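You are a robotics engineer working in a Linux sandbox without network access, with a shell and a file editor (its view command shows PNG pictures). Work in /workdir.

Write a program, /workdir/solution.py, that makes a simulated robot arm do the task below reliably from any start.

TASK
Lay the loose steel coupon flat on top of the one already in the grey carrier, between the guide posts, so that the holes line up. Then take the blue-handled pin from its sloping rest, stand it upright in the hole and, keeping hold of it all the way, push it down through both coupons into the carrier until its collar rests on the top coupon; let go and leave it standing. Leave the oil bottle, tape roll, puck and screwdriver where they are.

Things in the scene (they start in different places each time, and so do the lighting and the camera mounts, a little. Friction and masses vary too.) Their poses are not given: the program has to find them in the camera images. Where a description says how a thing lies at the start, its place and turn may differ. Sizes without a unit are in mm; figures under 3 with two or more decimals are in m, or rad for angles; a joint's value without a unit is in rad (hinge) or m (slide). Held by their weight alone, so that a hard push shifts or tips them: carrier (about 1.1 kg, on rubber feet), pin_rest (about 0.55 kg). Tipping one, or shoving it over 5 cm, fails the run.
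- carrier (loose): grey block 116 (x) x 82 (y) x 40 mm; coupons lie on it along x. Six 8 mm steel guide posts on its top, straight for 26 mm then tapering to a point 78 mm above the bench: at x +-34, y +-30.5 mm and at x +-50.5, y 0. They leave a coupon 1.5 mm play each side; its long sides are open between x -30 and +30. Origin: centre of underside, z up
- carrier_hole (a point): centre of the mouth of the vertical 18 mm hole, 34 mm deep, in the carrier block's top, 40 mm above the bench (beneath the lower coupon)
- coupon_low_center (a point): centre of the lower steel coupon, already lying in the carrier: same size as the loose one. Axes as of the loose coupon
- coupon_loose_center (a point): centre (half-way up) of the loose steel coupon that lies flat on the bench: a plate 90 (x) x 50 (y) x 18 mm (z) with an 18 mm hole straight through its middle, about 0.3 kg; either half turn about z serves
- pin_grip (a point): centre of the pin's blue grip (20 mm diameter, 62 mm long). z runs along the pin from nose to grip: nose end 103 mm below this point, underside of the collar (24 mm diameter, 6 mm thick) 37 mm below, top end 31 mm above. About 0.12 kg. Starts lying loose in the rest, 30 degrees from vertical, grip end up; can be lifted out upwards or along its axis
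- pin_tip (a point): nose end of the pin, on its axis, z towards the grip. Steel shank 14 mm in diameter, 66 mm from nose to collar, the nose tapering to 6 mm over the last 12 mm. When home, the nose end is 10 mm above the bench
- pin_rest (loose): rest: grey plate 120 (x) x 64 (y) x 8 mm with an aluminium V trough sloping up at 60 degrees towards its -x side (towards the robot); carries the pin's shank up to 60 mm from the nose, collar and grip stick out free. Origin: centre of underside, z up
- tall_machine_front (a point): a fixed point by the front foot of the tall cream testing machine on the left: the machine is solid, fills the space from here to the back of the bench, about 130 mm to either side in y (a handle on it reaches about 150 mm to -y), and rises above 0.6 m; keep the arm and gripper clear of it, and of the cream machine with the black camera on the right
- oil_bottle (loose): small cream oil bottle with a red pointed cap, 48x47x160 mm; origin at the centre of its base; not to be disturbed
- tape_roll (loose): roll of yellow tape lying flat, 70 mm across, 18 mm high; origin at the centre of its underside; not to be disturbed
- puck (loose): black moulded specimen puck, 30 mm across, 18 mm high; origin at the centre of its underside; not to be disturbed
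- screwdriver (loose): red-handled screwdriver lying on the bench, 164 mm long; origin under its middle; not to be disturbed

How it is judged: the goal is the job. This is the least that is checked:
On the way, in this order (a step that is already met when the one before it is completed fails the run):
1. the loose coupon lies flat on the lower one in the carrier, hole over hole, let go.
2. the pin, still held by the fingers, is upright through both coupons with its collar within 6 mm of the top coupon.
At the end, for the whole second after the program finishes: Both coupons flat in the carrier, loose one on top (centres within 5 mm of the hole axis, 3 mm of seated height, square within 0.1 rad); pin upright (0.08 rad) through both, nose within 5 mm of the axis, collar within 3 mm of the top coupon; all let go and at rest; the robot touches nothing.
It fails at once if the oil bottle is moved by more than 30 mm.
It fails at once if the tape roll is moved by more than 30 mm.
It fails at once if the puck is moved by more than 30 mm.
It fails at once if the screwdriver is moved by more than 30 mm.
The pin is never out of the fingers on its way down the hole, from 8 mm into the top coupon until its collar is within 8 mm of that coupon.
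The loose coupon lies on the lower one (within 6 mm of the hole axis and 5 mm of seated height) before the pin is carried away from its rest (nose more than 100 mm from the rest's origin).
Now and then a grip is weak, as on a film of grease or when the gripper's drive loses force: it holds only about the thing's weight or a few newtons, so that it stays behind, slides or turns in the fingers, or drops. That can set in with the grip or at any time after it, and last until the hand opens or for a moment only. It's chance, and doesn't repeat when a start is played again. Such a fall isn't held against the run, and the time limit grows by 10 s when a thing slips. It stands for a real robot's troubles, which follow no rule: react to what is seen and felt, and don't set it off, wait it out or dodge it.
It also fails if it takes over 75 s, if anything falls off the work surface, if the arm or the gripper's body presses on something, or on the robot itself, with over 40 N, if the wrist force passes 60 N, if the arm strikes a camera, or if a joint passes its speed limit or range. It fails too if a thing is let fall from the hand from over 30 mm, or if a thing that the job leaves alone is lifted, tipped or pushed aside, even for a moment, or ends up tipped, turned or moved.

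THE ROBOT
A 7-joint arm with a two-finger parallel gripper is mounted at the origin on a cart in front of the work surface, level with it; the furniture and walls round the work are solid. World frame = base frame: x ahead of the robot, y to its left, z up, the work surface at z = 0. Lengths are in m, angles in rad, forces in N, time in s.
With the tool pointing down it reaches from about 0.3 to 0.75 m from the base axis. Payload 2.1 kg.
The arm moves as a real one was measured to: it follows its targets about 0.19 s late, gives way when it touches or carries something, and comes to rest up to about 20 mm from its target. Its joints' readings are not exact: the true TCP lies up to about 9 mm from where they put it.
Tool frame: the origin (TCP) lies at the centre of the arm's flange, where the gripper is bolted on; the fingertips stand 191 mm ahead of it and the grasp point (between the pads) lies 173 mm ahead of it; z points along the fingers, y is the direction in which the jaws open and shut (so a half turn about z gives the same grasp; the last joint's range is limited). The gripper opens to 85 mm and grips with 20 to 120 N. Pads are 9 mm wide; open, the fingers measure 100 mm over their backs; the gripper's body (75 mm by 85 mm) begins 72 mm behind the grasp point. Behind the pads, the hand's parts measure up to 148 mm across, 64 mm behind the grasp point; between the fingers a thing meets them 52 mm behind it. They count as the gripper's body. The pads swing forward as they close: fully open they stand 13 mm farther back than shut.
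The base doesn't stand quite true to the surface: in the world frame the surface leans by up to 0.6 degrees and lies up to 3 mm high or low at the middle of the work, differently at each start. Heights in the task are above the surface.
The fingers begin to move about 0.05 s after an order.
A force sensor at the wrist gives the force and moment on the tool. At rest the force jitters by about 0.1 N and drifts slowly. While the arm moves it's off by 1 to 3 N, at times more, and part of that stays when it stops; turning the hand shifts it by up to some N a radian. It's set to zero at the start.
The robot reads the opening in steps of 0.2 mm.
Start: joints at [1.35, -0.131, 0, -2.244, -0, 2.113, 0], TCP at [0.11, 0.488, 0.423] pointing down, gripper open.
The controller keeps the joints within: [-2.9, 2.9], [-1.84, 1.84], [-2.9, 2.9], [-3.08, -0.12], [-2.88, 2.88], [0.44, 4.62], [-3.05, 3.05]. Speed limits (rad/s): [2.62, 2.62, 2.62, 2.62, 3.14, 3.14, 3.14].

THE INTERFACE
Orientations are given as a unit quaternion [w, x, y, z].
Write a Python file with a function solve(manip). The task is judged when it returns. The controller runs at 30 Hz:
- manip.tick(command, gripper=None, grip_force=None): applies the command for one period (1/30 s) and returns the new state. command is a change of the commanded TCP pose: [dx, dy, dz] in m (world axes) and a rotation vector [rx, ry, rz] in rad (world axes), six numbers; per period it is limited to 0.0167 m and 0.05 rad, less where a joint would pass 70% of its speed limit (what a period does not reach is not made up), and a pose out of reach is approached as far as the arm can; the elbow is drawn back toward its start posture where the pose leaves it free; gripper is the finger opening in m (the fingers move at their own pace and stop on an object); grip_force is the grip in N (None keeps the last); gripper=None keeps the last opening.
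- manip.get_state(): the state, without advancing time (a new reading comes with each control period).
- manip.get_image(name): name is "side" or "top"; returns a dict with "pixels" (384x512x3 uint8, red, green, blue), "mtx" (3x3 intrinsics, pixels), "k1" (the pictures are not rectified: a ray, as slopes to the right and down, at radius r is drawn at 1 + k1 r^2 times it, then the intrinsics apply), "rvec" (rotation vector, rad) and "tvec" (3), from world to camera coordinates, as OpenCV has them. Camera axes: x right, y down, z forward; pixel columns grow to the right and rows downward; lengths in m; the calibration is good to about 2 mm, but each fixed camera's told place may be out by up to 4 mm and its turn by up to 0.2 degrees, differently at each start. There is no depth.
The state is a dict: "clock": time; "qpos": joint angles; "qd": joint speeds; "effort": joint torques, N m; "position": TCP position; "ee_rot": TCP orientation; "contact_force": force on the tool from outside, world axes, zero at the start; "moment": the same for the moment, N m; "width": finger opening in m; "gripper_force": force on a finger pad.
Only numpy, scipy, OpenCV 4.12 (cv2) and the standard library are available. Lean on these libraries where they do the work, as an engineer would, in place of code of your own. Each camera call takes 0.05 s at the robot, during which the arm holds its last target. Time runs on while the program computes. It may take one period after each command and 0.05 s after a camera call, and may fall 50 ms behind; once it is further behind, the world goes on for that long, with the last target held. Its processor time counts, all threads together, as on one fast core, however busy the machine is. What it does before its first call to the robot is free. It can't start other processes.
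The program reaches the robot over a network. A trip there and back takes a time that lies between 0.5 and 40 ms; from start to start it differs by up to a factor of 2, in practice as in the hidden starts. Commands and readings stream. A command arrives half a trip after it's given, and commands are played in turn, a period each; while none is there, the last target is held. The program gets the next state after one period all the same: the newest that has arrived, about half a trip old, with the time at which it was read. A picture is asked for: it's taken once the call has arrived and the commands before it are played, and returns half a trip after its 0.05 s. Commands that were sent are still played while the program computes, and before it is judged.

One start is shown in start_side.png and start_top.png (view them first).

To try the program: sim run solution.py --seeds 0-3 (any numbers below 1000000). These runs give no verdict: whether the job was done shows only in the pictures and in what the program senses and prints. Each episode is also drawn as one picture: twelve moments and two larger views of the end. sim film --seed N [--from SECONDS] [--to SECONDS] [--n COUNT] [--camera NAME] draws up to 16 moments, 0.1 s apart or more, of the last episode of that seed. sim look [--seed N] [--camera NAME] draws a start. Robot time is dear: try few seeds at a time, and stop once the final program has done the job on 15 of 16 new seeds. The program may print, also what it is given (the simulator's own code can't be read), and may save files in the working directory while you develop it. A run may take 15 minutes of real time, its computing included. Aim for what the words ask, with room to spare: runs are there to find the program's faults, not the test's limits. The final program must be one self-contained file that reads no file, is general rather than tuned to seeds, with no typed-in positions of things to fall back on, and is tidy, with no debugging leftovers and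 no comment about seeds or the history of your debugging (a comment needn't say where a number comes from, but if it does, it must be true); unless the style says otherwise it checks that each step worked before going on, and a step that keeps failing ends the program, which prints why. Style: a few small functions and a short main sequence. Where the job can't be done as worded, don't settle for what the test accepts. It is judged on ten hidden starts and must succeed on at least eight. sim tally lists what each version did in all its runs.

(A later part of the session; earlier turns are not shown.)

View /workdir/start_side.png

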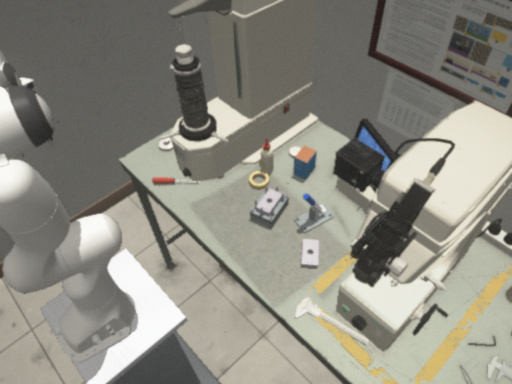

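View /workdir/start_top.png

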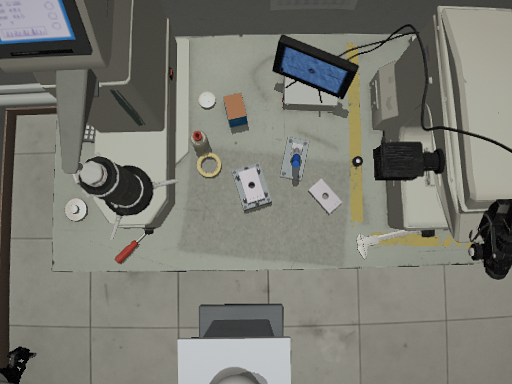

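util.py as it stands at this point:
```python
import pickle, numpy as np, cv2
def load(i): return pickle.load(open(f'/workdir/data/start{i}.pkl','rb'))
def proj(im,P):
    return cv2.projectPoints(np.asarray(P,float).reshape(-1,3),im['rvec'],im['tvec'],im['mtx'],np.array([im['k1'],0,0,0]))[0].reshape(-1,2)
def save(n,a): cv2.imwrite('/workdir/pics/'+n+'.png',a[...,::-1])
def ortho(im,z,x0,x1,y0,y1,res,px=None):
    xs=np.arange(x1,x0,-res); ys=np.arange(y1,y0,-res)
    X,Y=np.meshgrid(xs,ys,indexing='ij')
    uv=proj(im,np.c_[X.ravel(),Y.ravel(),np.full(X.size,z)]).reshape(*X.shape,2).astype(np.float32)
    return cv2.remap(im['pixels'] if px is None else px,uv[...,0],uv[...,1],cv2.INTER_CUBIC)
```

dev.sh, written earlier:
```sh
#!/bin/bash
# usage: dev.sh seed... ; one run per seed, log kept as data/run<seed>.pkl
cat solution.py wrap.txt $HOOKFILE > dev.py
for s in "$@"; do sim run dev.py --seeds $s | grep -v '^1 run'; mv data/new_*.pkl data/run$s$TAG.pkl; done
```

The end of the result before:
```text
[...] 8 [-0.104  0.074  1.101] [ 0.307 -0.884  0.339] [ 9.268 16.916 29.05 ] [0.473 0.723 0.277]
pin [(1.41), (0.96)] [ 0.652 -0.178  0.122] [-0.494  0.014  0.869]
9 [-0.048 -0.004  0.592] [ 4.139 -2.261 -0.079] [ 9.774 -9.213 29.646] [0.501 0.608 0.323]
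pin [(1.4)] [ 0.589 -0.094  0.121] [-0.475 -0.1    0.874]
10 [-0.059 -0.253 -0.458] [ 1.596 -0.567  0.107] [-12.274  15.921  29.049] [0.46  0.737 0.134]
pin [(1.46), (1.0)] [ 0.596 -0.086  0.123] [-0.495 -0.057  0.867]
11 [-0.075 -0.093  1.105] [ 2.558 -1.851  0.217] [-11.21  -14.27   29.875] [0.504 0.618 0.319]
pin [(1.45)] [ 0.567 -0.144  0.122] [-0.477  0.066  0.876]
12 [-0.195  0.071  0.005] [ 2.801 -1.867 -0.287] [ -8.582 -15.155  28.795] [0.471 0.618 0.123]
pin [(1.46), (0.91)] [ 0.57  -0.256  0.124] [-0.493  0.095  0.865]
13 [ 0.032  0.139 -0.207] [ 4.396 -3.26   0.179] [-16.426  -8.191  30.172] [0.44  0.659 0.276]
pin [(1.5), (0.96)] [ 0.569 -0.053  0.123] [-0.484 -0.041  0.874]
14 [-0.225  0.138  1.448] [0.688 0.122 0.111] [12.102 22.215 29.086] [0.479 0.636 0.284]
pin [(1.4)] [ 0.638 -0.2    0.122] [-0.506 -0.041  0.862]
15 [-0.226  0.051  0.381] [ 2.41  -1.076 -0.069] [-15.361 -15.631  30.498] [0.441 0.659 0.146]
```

```bash
cd /workdir; ./dev.sh 2; cat > a2.py <<'E'
import sys; from util import *; from scipy.spatial.transform import Rotation as Rot
np.set_printoptions(suppress=True,linewidth=220,precision=2)
L=pickle.load(open(f'data/run{sys.argv[1]}.pkl','rb')); a,b,st=map(float,sys.argv[2:5])
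for k,(s,p,q,n,c) in enumerate(L['t']):
    R=Rot.from_quat(s['ee_rot'],scalar_first=True)*Rot.from_euler('x',np.pi); g=s['position']-R.apply([0,0,.173])
    if k%st==0 and a<=s['clock']<=b: print('%.2f %-20s'%(s['clock'],n),(p*1e3).round(1),((g-p)*1e3).round(1),((R*Rot.from_quat(q).inv()).as_rotvec()*1e3).round(0),s['contact_force'].round(1),round(s['width']*1e3,1),round(s['gripper_force']), s['qpos'] if k%(st*6)==0 else '')
E
python3 a2.py 2 0 99 5
```

```text
seed 2: ran (31.79 s, 1.32 s of it while the program computed)
  peaks (forces smoothed over 0.04 s; joint_speed as a share of its limit): {'wrist_N': 9.67, 'joint_speed': 0.39}
  printed:
    16.6 held coupon [-0.0062  0.0043  0.0114 -0.0058] 0.5958654880523682 -7.493320470621304e-05
    20.3 coupon short 0.001341783144220024 [ 0.0006 -0.001   0.0013]
    24.2 stack [ 0.0011 -0.      0.0189] [-0.0101 -0.0131  0.0886] [ 0.0005  0.0009 -0.0005] [-0.0062  0.0043 -0.0023]
    24.5 pin [np.float64(1.48), np.float64(0.78)] [ 0.5992 -0.2192  0.1222] [-0.4679  0.1318  0.8739]
    29.7 pin grip [ 0.0045 -0.     -0.0032] [-0.4282 -0.0012  0.9037] 0.015402
    30.5 Giving up: the pin is not in the fingers
seed 2 drawn, picture: /workdir/pics/film_18_2.png
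0.54 move/solve           [109.6 486.9 247.7] [-0.2  0.3  0.1] [-0.  0.  1.] [ 0.  -0.1  0. ] 85.5 0 [ 1.35 -0.13 -0.   -2.24 -0.    2.11  0.  ]
0.71 move/solve           [118.4 474.5 245.3] [-8.9 12.6  2.4] [-0.  0. 36.] [-0.   0.3  0.4] 85.5 0 
0.88 move/solve           [137.4 447.6 240.1] [-23.2  34.4   3.8] [ -8.   4. 100.] [0.2 0.6 0.7] 85.5 0 
1.04 move/solve           [163.9 410.2 232.8] [-31.5  51.2   2.9] [-20.  14. 141.] [-1.5  1.   0.7] 85.5 0 
1.21 move/solve           [195.  366.3 224.3] [-30.   57.9   5.3] [-19.  20. 156.] [-2.3 -0.5  0.1] 85.5 0 
1.38 move/solve           [227.8 320.1 215.3] [-25.   54.9  10.5] [-11.  15. 154.] [-0.2 -1.4 -1.4] 85.5 0 
1.54 move/solve           [259.4 275.4 206.6] [-24.7  45.3  14.1] [ -2.   7. 141.] [-0.3  0.7 -1.8] 85.5 0 [ 1.1  -0.41 -0.16 -2.59 -0.07  2.18  0.11]
1.71 move/solve           [287.1 236.4 199. ] [-27.1  34.1  13.6] [  8.  -2. 122.] [ 0.7 -1.7 -1.3] 85.5 0 
1.88 move/solve           [307.9 207.1 193.3] [-27.7  24.1   9.1] [14. -9. 95.] [-0.9 -2.   1. ] 85.5 0 
2.04 move/solve           [318.9 191.5 190.3] [-23.   12.1   3.7] [ 15. -11.  56.] [-0.8 -1.6 -0.1] 85.5 0 
2.21 jaws/pick_coupon     [320. 190. 190.] [-13.6  -1.3   1.3] [ 16. -13.  11.] [-0.8 -0.8 -0.2] 85.0 0 
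2.38 jaws/pick_coupon     [320. 190. 190.] [-11.3  -5.1  -1.7] [ 12. -10.  -1.] [-1.2 -1.  -0.1] 85.0 0 
2.54 move/pick_coupon     [322.1 182.9 190. ] [-13.    2.3  -3. ] [ 4. -9. 17.] [-1.2 -0.9 -0.2] 85.0 0 [ 0.78 -0.51 -0.24 -2.76 -0.16  2.27  0.16]
2.71 move/pick_coupon     [330.  156.6 190. ] [-16.2  27.5  -2.1] [ -2. -13.  69.] [-1.8  0.6 -0.3] 85.0 0 
2.88 move/pick_coupon     [342.6 114.6 190. ] [-16.3  54.4  -0.9] [ -4. -14. 111.] [-2.2  1.  -0.3] 85.0 0 
3.04 move/pick_coupon     [358.6  61.2 190. ] [-14.   71.1  -0.4] [ -1. -13. 125.] [-0.4 -0.5  0.7] 85.0 0 
3.21 move/pick_coupon     [376.7   0.7 190. ] [-12.8  75.5   0.6] [  2.  -9. 135.] [-1.7 -1.6 -0.2] 85.0 0 
3.38 move/pick_coupon     [395.7 -62.8 190. ] [-15.7  74.7   2.3] [  7.  -9. 143.] [-2.5 -1.2  1.6] 85.0 0 
3.54 move/pick_coupon     [ 414.4 -125.   190. ] [-21.9  70.4   3.7] [ 10.  -9. 145.] [0.6 0.3 0.3] 85.0 0 [ 0.3  -0.42 -0.44 -2.65 -0.21  2.26  0.07]
3.71 move/pick_coupon     [ 431.3 -181.7  190. ] [-27.6  60.8   4.7] [ -2.  -3. 142.] [-2.3 -2.   0.5] 85.0 0 
3.88 move/pick_coupon     [ 445.4 -228.7  190. ] [-27.2  52.5   4.6] [ -4.   4. 123.] [-3.2 -0.1  1.7] 85.0 0 
4.04 move/pick_coupon     [ 455.4 -261.8  190. ] [-18.1  41.7   2.1] [-4.  7. 91.] [-0.3 -1.7 -0.7] 85.0 0 
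4.21 move/pick_coupon     [ 459.9 -276.9  190. ] [-4.7 22.4 -3.4] [-12.  10.  48.] [-2.5 -0.4  0.3] 85.0 0 
4.38 move/pick_coupon     [ 460.  -277.3  183. ] [ 5.7  1.9 -2.1] [-22.  16.  11.] [-2.9 -1.5 -0. ] 85.0 0 
4.54 move/pick_coupon     [ 460.  -277.3  158.9] [ 7.6  0.2 18. ] [-19.  20.   7.] [-2.7 -0.8  0.5] 85.0 0 [-0.03  0.1  -0.5  -2.18  0.03  2.26 -0.02]
4.71 move/pick_coupon     [ 460.  -277.3  125.2] [ 4.6  6.2 43. ] [ 1. 24. 10.] [-2.1 -1.3  2.2] 85.0 0 
4.88 move/pick_coupon     [ 460.  -277.3   89.9] [-0.   9.4 51.8] [14. 12. 12.] [-1.6 -0.7  1.4] 85.0 0 
5.04 move/pick_coupon     [ 460.  -277.3   61. ] [-5.2  7.4 40.4] [15.  4.  9.] [-4.5 -0.5 -0.4] 85.0 0 
5.21 move/pick_coupon     [ 460.  -277.3   46.5] [-7.6  2.8 15.9] [7. 5. 5.] [-2.5 -1.4 -1.9] 85.0 0 
5.38 move/pick_coupon     [ 466.3 -277.3   46. ] [-15.2   0.2  -9.8] [-2. 12.  4.] [-3.3  0.4 -1.8] 85.0 0 
5.54 move/pick_coupon     [ 484.6 -277.3   46. ] [-24.7  -1.4 -12.1] [-5.  4.  9.] [-4.5 -0.5 -0.2] 85.0 0 [-0.23  0.36 -0.3  -2.26  0.19  2.6  -0.15]
5.71 move/pick_coupon     [ 501.4 -277.3   46. ] [-18.4  -3.8  -2. ] [-13. -24.  22.] [-1.7 -0.9  0.3] 85.0 0 
5.88 move/pick_coupon     [ 505.1 -277.3   46. ] [ 0.7 -1.4  5.6] [ -7. -33.  21.] [-1.8 -1.7  0.6] 85.0 0 
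6.04 move/pick_coupon     [ 505.1 -277.3   46. ] [11.6  1.9  5.7] [  3. -27.  11.] [-2.1  0.2  0.6] 85.0 0 
6.21 move/pick_coupon     [ 505.1 -277.3   46. ] [8.6 1.5 0.2] [  7. -13.   0.] [-2.6 -0.2 -0.2] 85.0 0 
6.38 move/pick_coupon     [ 505.1 -277.3   46. ] [ 3.6 -1.6 -4. ] [ 6.  0. -6.] [-2.6 -0.1 -0.4] 85.0 0 
6.54 move/pick_coupon     [ 505.1 -277.3   46. ] [ 1.  -4.1 -4.9] [ 2.  6. -7.] [-2.1 -0.7  0.2] 85.0 0 [-0.29  0.43 -0.22 -2.1   0.15  2.51 -0.07]
6.71 move/pick_coupon     [ 505.1 -277.3   46. ] [ 0.6 -4.2 -5.3] [ 0.  9. -5.] [-2.2 -0.5 -0.2] 85.0 0 
6.88 move/pick_coupon     [ 505.1 -277.3   46. ] [ 1.7 -2.4 -5.1] [-0. 10. -2.] [-2.4 -0.7  0.6] 85.0 0 
7.04 move/pick_coupon     [ 505.1 -277.3   46. ] [ 3.6 -0.6 -2.2] [-0.  5.  0.] [-2.5 -0.3 -0.1] 85.0 0 
7.21 move/pick_coupon     [ 505.1 -277.3   46. ] [2.9 0.6 1.4] [1. 1. 1.] [-2.4 -0.3  0.2] 85.0 0 
7.38 press/pick_coupon    [ 505.1 -277.3   44.3] [-0.   0.9  5.1] [3. 0. 1.] [-2.7 -0.2  0.2] 85.0 0 
7.54 press/pick_coupon    [ 505.1 -277.3   40.2] [-3.2  1.1  8.6] [ 5.  3. -0.] [-2.5 -0.6 -0.1] 85.0 0 [-0.34  0.39 -0.16 -2.13  0.11  2.51 -0.04]
7.71 press/pick_coupon    [ 505.1 -277.3   36. ] [-5.3  2.  11. ] [ 8.  7. -0.] [-2.7 -0.7 -0.3] 85.0 0 
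7.88 press/pick_coupon    [ 505.1 -277.3   31.8] [-5.5  3.1 14.6] [ 9.  8. -0.] [-2.7 -0.8  0. ] 85.0 0 
8.04 press/pick_coupon    [ 505.1 -277.3   27.7] [-4.6  3.6 17.6] [7. 7. 0.] [-2.6 -0.2  0.4] 85.0 0 
8.21 press/pick_coupon    [ 505.1 -277.3   23.7] [-3.4  2.8 17.9] [3. 3. 0.] [-2.9 -0.5  0. ] 85.0 0 
8.38 press/pick_coupon    [ 505.1 -277.3   19.5] [-3.1  1.8 17. ] [0. 1. 0.] [-2.9 -0.4 -0. ] 85.0 0 
8.54 press/pick_coupon    [ 505.1 -277.3   15.4] [-1.8  0.4 17. ] [-2.  0.  0.] [-2.2 -0.3  0. ] 85.0 0 [-0.39  0.43 -0.11 -2.13  0.08  2.56 -0.02]
8.71 press/pick_coupon    [ 505.1 -277.3   11.2] [ 0.1 -0.7 17.3] [-2. -0. -0.] [-2.4 -0.6 -0.3] 85.0 0 
8.88 press/pick_coupon    [ 505.1 -277.3    7. ] [ 1.3 -1.1 17.3] [-2. -0.  0.] [-2.3 -0.7  0. ] 85.0 0 
9.04 press/pick_coupon    [ 505.1 -277.3    2.9] [ 1.5 -0.8 17. ] [-1.  0.  0.] [-2.6 -0.7  0.3] 85.0 0 
9.21 press/pick_coupon    [ 505.1 -277.3   -1.3] [ 1.1 -0.5 17. ] [-1.  1. -0.] [-2.2 -0.6 -0.5] 85.0 0 
9.38 press/pick_coupon    [ 505.1 -277.3   -5.5] [ 0.7 -0.4 17.2] [-0.  1. -0.] [-2.5 -0.5  0.3] 85.0 0 
9.54 press/pick_coupon    [ 505.1 -277.3   -9.6] [ 0.4 -0.4 17.2] [-0.  1. -0.] [-2.4 -0.9 -0.3] 85.0 0 [-0.42  0.49 -0.08 -2.11  0.07  2.6  -0.01]
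9.71 press/pick_coupon    [ 505.1 -277.3  -11.7] [ 1.  -0.7 19. ] [-2. -1. -1.] [-4.2  0.4  7.7] 85.0 4 
9.88 move/pick_coupon     [ 505.1 -277.3   -7.5] [ 0.9 -0.7 14.8] [-2. -1. -1.] [-4.8  0.9  8.5] 85.0 4 
10.04 move/pick_coupon     [ 505.1 -277.3    7.3] [ 0.9 -0.7 -0.1] [-2. -1. -1.] [-4.6  1.   7.5] 85.0 4 
10.21 move/pick_coupon     [ 505.1 -277.3   18.8] [  1.   -0.8 -11.3] [-2. -1. -1.] [-3.7  0.   1.5] 85.0 1 
10.38 move/pick_coupon     [ 505.1 -277.3   19.3] [  1.4  -0.8 -11.1] [-2. -2.  0.] [-2.9 -0.5  0. ] 85.0 0 
10.54 move/pick_coupon     [ 505.1 -277.3   19.3] [ 2.6 -1.1 -9. ] [-3. -6.  1.] [-2.7 -0.4 -0.4] 85.0 0 [-0.43  0.48 -0.06 -2.11  0.06  2.6  -0.01]
10.71 move/pick_coupon     [ 505.1 -277.3   19.3] [ 4.3 -2.  -5.5] [ -6. -11.   2.] [-2.1  0.2 -0.2] 85.0 0 
10.88 move/pick_coupon     [ 505.1 -277.3   19.3] [ 5.1 -2.7 -1.3] [ -7. -14.   1.] [-3.  -0.6  0.1] 85.0 0 
11.04 move/pick_coupon     [ 505.1 -277.3   19.3] [ 4.  -2.2  2. ] [-4. -9.  0.] [-2.4 -0.5  0.2] 85.0 0 
11.21 move/pick_coupon     [ 505.1 -277.3   19.3] [ 1.7 -1.   2.9] [-1. -4. -0.] [-2.3 -0.8  0.5] 85.0 0 
11.38 move/pick_coupon     [ 505.1 -277.3   19.3] [-1.2  0.5  1.3] [ 1.  1. -0.] [-2.6 -1.1 -0.1] 85.0 0 
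11.54 move/pick_coupon     [ 505.1 -277.3   19.3] [-2.9  1.7 -0.1] [ 3.  5. -0.] [-2.4 -0.7  0. ] 85.0 0 [-0.44  0.45 -0.06 -2.13  0.05  2.57  0.  ]
11.71 move/pick_coupon     [ 505.1 -277.3   19.3] [-3.1  1.9 -0.2] [ 3.  5. -0.] [-2.5 -0.6  0. ] 85.0 0 
11.88 jaws/pick_coupon     [ 505.1 -277.3   19.3] [-3.1  1.9 -0.2] [3. 5. 0.] [-2.3 -0.6 -0.2] 77.8 0 
12.04 jaws/pick_coupon     [ 505.1 -277.3   19.3] [-3.3  1.5 -0.1] [2. 5. 0.] [-2.8 -0.9  0.4] 52.9 0 
12.21 jaws/pick_coupon     [ 505.1 -277.3   19.3] [-3.1  1.5  1.5] [2. 4. 0.] [-2.1 -0.8 -3.1] 46.2 85 
12.38 move/pick_coupon     [ 505.1 -277.3   25. ] [-3.8  2.  -4.8] [3. 5. 0.] [-2.8 -0.2  0.6] 46.2 85 
12.54 move/pick_coupon     [ 505.1 -277.3   39.8] [ -3.6   2.  -19.4] [3. 5. 0.] [-2.6 -0.5 -3.5] 46.2 85 [-0.45  0.45 -0.05 -2.13  0.04  2.57  0.01]
12.71 move/pick_coupon     [ 505.1 -277.3   48.3] [ -1.5   1.3 -22.4] [ 0. -1.  0.] [-2.5 -0.9 -3.5] 46.2 85 
12.88 move/pick_coupon     [ 495.7 -277.3   48.3] [10.5  0.4 -8. ] [-1. -7.  0.] [-2.5  0.7 -2.4] 46.2 85 
13.04 move/pick_coupon     [ 476.7 -277.3   48.3] [28.6 -1.8  3.4] [-2. -9. -3.] [-1.6 -0.3 -2.4] 46.2 85 
13.21 move/pick_coupon     [ 461.7 -277.3   48.3] [28.1 -3.7  4.9] [  1.   1. -15.] [-1.5 -1.2 -3.4] 46.2 85 
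13.38 move/rise            [ 460.  -277.3   52.1] [ 4.9 -1.4 -2.6] [ 11.  23. -28.] [-2.4 -0.8 -4. ] 46.2 85 
13.54 move/rise            [ 460.  -277.3   70.4] [ -8.2   2.1 -22.1] [ 12.  27. -27.] [-3.6 -0.1 -4.2] 46.2 85 [-0.5   0.3  -0.05 -2.27  0.02  2.54  0.  ]
13.71 move/rise            [ 460.  -277.3   94.2] [ -5.6   2.3 -34.4] [  4.  10. -16.] [-3.7 -0.7 -4.7] 46.2 85 
13.88 move/rise            [ 460.  -277.3  112.5] [  1.9   0.5 -27.3] [ -8. -17.  -4.] [-2.6 -0.6 -4.4] 46.2 85 
14.04 move/sight_coupon    [ 460.5 -275.8  116.3] [ 2.5 -0.3 -2.7] [-10. -25.  -5.] [-2.8 -0.5 -2.5] 46.2 85 
14.21 move/sight_coupon    [ 465.5 -259.8  116.3] [ -4.1 -14.6  13.2] [ -7. -23. -75.] [-3.3 -1.  -2. ] 46.2 85 
14.38 move/sight_coupon    [ 474.6 -231.1  116.3] [-12.3 -34.3  12.3] [  -2.  -11. -160.] [-2.1 -2.3 -3.8] 46.2 85 
14.54 move/sight_coupon    [ 486.  -194.8  116.3] [-15.3 -45.4   8.4] [   3.   -1. -213.] [-4.3 -3.  -4.2] 46.2 85 [-0.49  0.13  0.01 -2.28  0.    2.41 -0.14]
14.71 move/sight_coupon    [ 498.2 -156.4  116.3] [-13.7 -42.4   3.5] [   5.   10. -225.] [-1.1 -0.3 -3. ] 46.2 85 
14.88 move/sight_coupon    [ 509.3 -121.3  116.3] [-11.6 -31.2  -0.5] [   5.   19. -201.] [-1.6 -0.8 -4. ] 46.2 85 
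15.04 move/sight_coupon    [517.7 -94.6 116.3] [-10.1 -20.   -2.2] [   2.   21. -149.] [-1.8 -1.3 -3.1] 46.2 85 
15.21 move/sight_coupon    [521.7 -81.9 116.3] [-6.7 -9.  -1.8] [  0.  12. -73.] [-0.3  1.2 -4. ] 46.2 85 
15.38 move/sight_coupon    [521.8 -81.5 116.3] [-2.6  0.9 -0.9] [-1.  3. -3.] [-1.3  0.6 -2.8] 46.2 85 
15.62 move/sight_coupon    [521.8 -81.5 116.3] [-1.7 -2.2 -0.6] [-2. -2. 71.] [-1.  -0.8 -2.8] 46.2 85 [-0.32  0.14  0.16 -2.29 -0.04  2.44 -0.59]
15.79 move/sight_coupon    [521.8 -81.5 116.3] [-2.7 -8.1 -0.7] [ -4.  -1. 196.] [-1.3 -0.5 -2.4] 46.2 85 
15.96 move/sight_coupon    [521.8 -81.5 116.3] [ -3.5 -12.   -0.9] [ -6.   0. 256.] [-0.2 -1.4 -2.6] 46.2 85 
16.12 move/sight_coupon    [521.8 -81.5 116.3] [-2.8 -7.9 -1. ] [ -9.   1. 247.] [-1.9 -1.2 -3.5] 46.2 85 
16.29 move/sight_coupon    [521.8 -81.5 116.3] [-1.8 -1.6 -1.1] [-10.   1. 167.] [-1.3 -0.5 -3.2] 46.2 85 
16.46 move/sight_coupon    [521.8 -81.5 116.3] [-1.1  2.3 -1.1] [-12.   1.  46.] [-2.4 -0.9 -3.7] 46.2 85 
16.71 move/lay_coupon      [520.3 -82.  113.8] [1.8 0.4 2.7] [-14.  -4.  -2.] [-2.5 -1.  -3.4] 46.2 85 [-0.23  0.14  0.08 -2.29 -0.04  2.44  0.13]
16.88 move/lay_coupon      [516.9 -83.  108.4] [ 5.  -0.8  8. ] [-13.  -8. -10.] [-2.5 -1.  -2.7] 46.2 85 
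17.04 move/lay_coupon      [516.9 -83.  108.4] [ 3.6 -1.3  4.9] [ -9.  -3. -16.] [-2.  -0.8 -3. ] 46.2 85 
17.21 move/lay_coupon      [516.9 -83.  108.4] [ 2.  -0.4  0.8] [ -4.   4. -16.] [-2.6 -0.5 -3.5] 46.2 85 
17.38 move/lay_coupon      [516.9 -83.  108.4] [ 1.2  0.7 -1.2] [ 0.  8. -9.] [-2.2 -0.2 -3.1] 46.2 85 
17.54 move/lay_coupon      [516.9 -83.  108.4] [ 0.9  0.9 -1.5] [ 3.  8. -1.] [-2.  -0.7 -3.1] 46.2 85 
17.71 move/lay_coupon      [516.9 -83.  108.4] [ 0.5  0.4 -1.7] [3. 8. 3.] [-1.9 -1.2 -3.3] 46.2 85 [-0.22  0.16  0.06 -2.29 -0.01  2.44  0.1 ]
17.88 move/lay_coupon      [516.9 -83.  108.4] [ 0.3 -0.3 -1.9] [3. 9. 4.] [-2.2 -0.8 -3.2] 46.2 85 
18.04 move/lay_coupon      [516.9 -83.  108.4] [ 0.3 -0.5 -1.8] [2. 8. 4.] [-2.4 -1.  -3.1] 46.2 85 
18.21 move/lay_coupon      [516.9 -83.  108.4] [ 0.9 -0.4 -1.9] [2. 6. 4.] [-2.  -0.8 -3.1] 46.2 85 
18.38 move/lay_coupon      [516.9 -83.  108.4] [ 1.2 -0.1 -1.6] [1. 3. 4.] [-2.  -0.6 -3.1] 46.2 85 
18.54 press/lay_coupon     [516.9 -83.  104.3] [0.7 0.1 3.6] [0. 0. 4.] [-2.2 -0.6 -3.1] 46.2 85 
18.71 press/lay_coupon     [516.9 -83.  100.1] [-0.2  0.1  6.6] [-0. -2.  3.] [-2.  -0.5 -2.8] 46.2 85 [-0.2   0.15  0.04 -2.3  -0.01  2.45  0.09]
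18.88 press/lay_coupon     [516.9 -83.   96. ] [-2.3  0.2  8. ] [-0. -3.  3.] [-2.1 -0.7 -3.5] 46.2 85 
19.04 press/lay_coupon     [516.9 -83.   91.8] [-3.7  0.2 10.3] [-1. -4.  3.] [-2.3 -0.8 -3.3] 46.2 85 
19.21 press/lay_coupon     [516.9 -83.   87.6] [-3.9  0.3 13. ] [-1. -4.  2.] [-2.3 -0.5 -2.8] 46.2 85 
19.38 press/lay_coupon     [516.9 -83.   83.6] [-3.6  0.5 13.5] [-1. -4.  3.] [-2.2 -0.4 -3.5] 46.2 85 
19.54 press/lay_coupon     [516.9 -83.   79.4] [-3.6  0.6 12.7] [-0. -2.  3.] [-2.  -0.5 -3.2] 46.2 85 
19.71 press/lay_coupon     [516.9 -83.   75.2] [-2.7  0.1 12.4] [ 0. -2.  2.] [-2.4 -1.7 -2.7] 46.2 85 [-0.19  0.19  0.03 -2.32 -0.01  2.5   0.09]
19.88 press/lay_coupon     [516.9 -83.   71.2] [-1.5 -0.5 12.5] [0. 0. 1.] [-2.7 -1.  -3. ] 46.2 85 
20.04 press/lay_coupon     [516.9 -83.   67. ] [ 0.2 -0.9 12.7] [1. 1. 1.] [-7.5 -0.7 10.2] 46.2 86 
20.21 press/lay_coupon     [516.  -83.   65.4] [ 1.5 -1.  14.3] [0. 1. 1.] [-6.3 -1.1  2.9] 46.2 85 
20.38 jaws/lay_coupon      [515.4 -83.   65. ] [ 2.  -0.9 14.5] [0. 1. 1.] [-3.8 -1.5 -2.3] 48.8 29 
20.54 jaws/lay_coupon      [515.4 -83.   65. ] [ 4.1  0.2 12.6] [-0. -5.  3.] [-2.1 -0.7 -0.4] 69.9 0 
20.71 move/park            [515.4 -83.   65. ] [ 4.5  1.1 12.1] [-0. -6.  4.] [-2.1 -0.6  0. ] 70.1 0 [-0.18  0.22  0.03 -2.31 -0.01  2.53  0.09]
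20.88 move/park            [515.4 -83.   65. ] [ 4.5  0.9 11.9] [-0. -6.  4.] [-2.2 -0.8  0.3] 70.1 0 
21.04 move/rise            [515.4 -83.   72.1] [ 3.4 -0.   2.2] [ 0. -2.  2.] [-2.2 -0.   0.8] 70.1 0 
21.21 move/rise            [515.4 -83.   96. ] [  2.4  -0.9 -24.1] [ 0.  1. -0.] [-2.3 -0.7  0.5] 70.1 0 
21.38 move/rise            [515.4 -83.  128.6] [  4.8  -1.7 -51. ] [-1. -7. -1.] [-2.5 -0.2 -1.3] 70.1 0 
21.54 move/rise            [515.4 -83.  161.3] [  6.7  -1.9 -56.9] [-3. -9. -1.] [-2.5 -1.1 -1.9] 70.1 0 
21.71 move/rise            [515.4 -83.  185.2] [  5.9  -1.3 -38.4] [ -4. -10.  -0.] [-3.2 -1.5  0.9] 70.1 0 [-0.18  0.09  0.02 -2.27 -0.    2.36  0.09]
21.88 move/park            [515.1 -82.6 192.3] [ 1.4 -0.4 -7.5] [ -4. -12.  -1.] [-1.1 -2.5  2. ] 70.1 0 
22.04 move/park            [506.2 -69.9 192.3] [  5.3 -11.7  11.2] [ -4. -12. -27.] [-2.6 -1.2  1.3] 70.1 0 
22.21 move/park            [487.  -42.7 192.3] [ 20.6 -31.9   8.9] [ -1.  -1. -72.] [-1.5 -2.1  1.3] 70.1 0 
22.38 move/park            [460.7  -5.2 192.3] [ 33.2 -44.9  -1.5] [   3.   26. -108.] [-0.2 -2.9  0.7] 70.1 0 
22.54 move/park            [430.2  38.  192.3] [ 38.4 -44.6  -7.3] [   5.   46. -118.] [-1.2 -2.3 -0.7] 70.1 0 
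22.71 move/park            [398.9  82.5 192.3] [ 36.1 -37.4  -4.8] [   3.   44. -110.] [-1.7 -0.2  0.5] 70.1 0 [-0.01 -0.2   0.11 -2.48  0.04  2.24  0.09]
22.88 move/park            [369.7 123.9 192.3] [ 28.2 -32.3   2.1] [ -2.  27. -92.] [-2.6 -0.   0.2] 70.1 0 
23.04 move/park            [345.8 157.8 192.3] [ 18.2 -29.3   6.9] [ -4.   6. -68.] [-3.  -0.7 -1.2] 70.1 0 
23.21 move/park            [330.4 179.7 192.3] [  7.7 -23.5   6.5] [ -4.  -8. -35.] [-1.1 -0.6  0.1] 70.1 0 
24.50 jaws/pick_pin        [326.2 185.7 192.3] [-6.6 -8.4 -1.7] [ -1. -16.  19.] [-1.3 -1.1  0.3] 70.1 0 
24.67 jaws/pick_pin        [326.2 185.7 192.3] [-6.5 -8.5 -1.8] [ -1. -16.  19.] [-1.4 -1.2  0.3] 60.1 0 
24.83 move/pick_pin        [327.2 184.2 192.3] [-7.  -7.8 -1.5] [  3. -15.  15.] [-1.4 -0.8  0. ] 59.9 0 [ 0.29 -0.5   0.22 -2.75  0.13  2.27  0.09]
25.00 move/pick_pin        [338.3 167.8 192.8] [-17.7   7.8  -2. ] [12. -9. 17.] [-1.6  0.1  0.1] 59.9 0 
25.17 move/pick_pin        [359.5 136.6 193.7] [-32.9  33.2  -2.7] [24.  1. 30.] [-1.7  0.3 -0.3] 59.9 0 
25.33 move/pick_pin        [388.3  94.2 194.9] [-41.1  54.2  -1.1] [25.  4. 37.] [-3.6 -1.  -2.1] 59.9 0 
25.50 move/pick_pin        [422.3  44.1 196.4] [-43.6  63.2   1. ] [17.  5. 26.] [-3.7  0.3  0.9] 59.9 0 
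25.67 move/pick_pin        [459.  -10.  197.9] [-43.2  65.1   2.4] [16.  5. 30.] [-1.5 -0.2  1.1] 59.9 0 
25.83 move/pick_pin        [495.9 -64.4 199.5] [-41.   62.2   2. ] [18.  5. 39.] [-2.2 -0.7  0.4] 59.9 0 [ 0.08 -0.23 -0.07 -2.49 -0.07  2.29 -0.02]
26.00 move/pick_pin        [ 530.7 -115.5  201. ] [-38.1  56.2  -0.5] [19.  8. 45.] [-1.1 -1.7  0.1] 59.9 0 
26.17 move/pick_pin        [ 560.7 -159.8  202.3] [-33.   47.8  -3.7] [10.  8. 49.] [-1.8 -1.4 -1.6] 59.9 0 
26.33 move/pick_pin        [ 583.6 -193.6  203.2] [-24.   36.7  -6.3] [-7.  2. 46.] [-1.6  0.   0.9] 59.9 0 
26.50 move/pick_pin        [ 596.9 -213.2  203.8] [-13.3  22.7  -7.1] [-21.   1.  35.] [-2.  -0.5  0.2] 59.9 0 
26.67 move/pick_pin        [ 599.3 -216.6  203.9] [-2.   6.7 -5.3] [-21.   4.  15.] [-0.7 -1.1  0.5] 59.9 0 
26.83 move/pick_pin        [ 599.6 -217.2  198. ] [1.2 1.8 3.7] [-14.   7.   4.] [-2.3 -1.   0.6] 59.9 0 [-0.14  0.27 -0.18 -1.89 -0.05  2.23 -0.19]
27.00 move/pick_pin        [ 600.3 -218.6  183.4] [ 0.8  5.9 18.2] [-5.  8.  2.] [-2.4 -0.5 -0. ] 59.9 0 
27.17 move/pick_pin        [ 601.2 -220.4  164.7] [-3.9 10.5 30.1] [ 5. 18.  2.] [-1.6 -0.8  1.1] 59.9 0 
27.33 move/pick_pin        [ 602.2 -222.2  146.4] [-7.9  9.2 29.4] [10. 22.  2.] [-2.7 -0.5  0.5] 59.9 0 
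27.50 move/pick_pin        [ 602.8 -223.5  133.2] [-7.4  3.4 17. ] [ 8. 16.  1.] [-1.7 -0.9 -0.2] 59.9 0 
27.67 move/pick_pin        [ 603.  -223.9  129.4] [-3.9 -1.8 -1.4] [ 3. 10.  1.] [-2.1 -1.5 -0.4] 59.9 0 
27.83 move/pick_pin        [ 603.  -223.9  129.4] [ -1.4  -2.3 -11.2] [2. 5. 3.] [-2.5 -1.3 -0.7] 59.9 0 [-0.2   0.4  -0.14 -1.93 -0.03  2.4  -0.21]
28.00 move/pick_pin        [ 603.  -223.9  129.4] [ 2.2 -0.3 -9.2] [ 2. -1.  7.] [-1.6 -0.6 -0.2] 59.9 0 
28.17 move/pick_pin        [ 603.  -223.9  129.4] [ 5.7  0.9 -5.5] [ 1. -9. 10.] [-2.1 -0.8 -0.1] 59.9 0 
28.33 move/pick_pin        [ 603.  -223.9  129.4] [ 7.1  0.4 -0.9] [  1. -16.   9.] [-2.1 -1.1  0.2] 59.9 0 
28.50 move/pick_pin        [ 603.  -223.9  129.4] [ 7.7 -1.5  3.5] [ -0. -23.   6.] [-1.7 -0.6  0.3] 59.9 0 
28.67 move/pick_pin        [ 603.  -223.9  129.4] [ 5.8 -2.3  4.6] [  2. -19.   3.] [-1.4 -1.1  0.2] 59.9 0 
28.83 move/pick_pin        [ 603.  -223.9  129.4] [ 2.3 -1.   2.2] [  6. -10.   3.] [-1.6 -0.7  0.6] 59.9 0 [-0.22  0.38 -0.12 -1.92 -0.03  2.39 -0.21]
29.00 move/pick_pin        [ 603.  -223.9  129.4] [-0.8  1.2 -1.3] [ 9. -2.  5.] [-1.7 -0.9  0.2] 59.9 0 
29.17 jaws/pick_pin        [ 603.  -223.9  129.4] [-2.2  2.  -2.8] [8. 3. 9.] [-2.1 -0.8  0.2] 59.9 0 
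29.33 jaws/pick_pin        [ 603.  -223.9  129.4] [-2.3  1.6 -2.2] [4. 3. 8.] [-1.9 -0.8  0.1] 42.9 0 
29.50 jaws/pick_pin        [ 603.  -223.9  129.4] [-2.2  0.8 -1.2] [-0.  3.  4.] [-3.1 -2.6  3.3] 18.3 34 
29.67 jaws/pick_pin        [ 603.  -223.9  129.4] [-2.7  0.3 -0.5] [-1.  3.  0.] [-1.4 -1.7 -0.3] 15.4 98 
29.83 move/rise            [ 603.  -223.9  139.9] [ -2.9  -0.1 -11. ] [-2.  2. -2.] [-1.4 -1.7 -0.5] 14.5 102 [-0.23  0.37 -0.11 -1.94 -0.05  2.38 -0.19]
30.00 move/rise            [ 603.  -223.9  164.8] [ -3.1   0.5 -33.1] [-0.  2. -2.] [-2.  -1.9 -2. ] 14.5 102 
30.17 move/rise            [ 603.  -223.9  193.8] [ -3.9   3.1 -44.3] [ 4.  6. -2.] [-3.1 -0.2 -2.1] 14.5 102 
30.33 move/rise            [ 603.  -223.9  216.6] [ -1.3   3.9 -31.5] [ 5.  1. -4.] [-2.2 -1.  -1. ] 14.5 102
```

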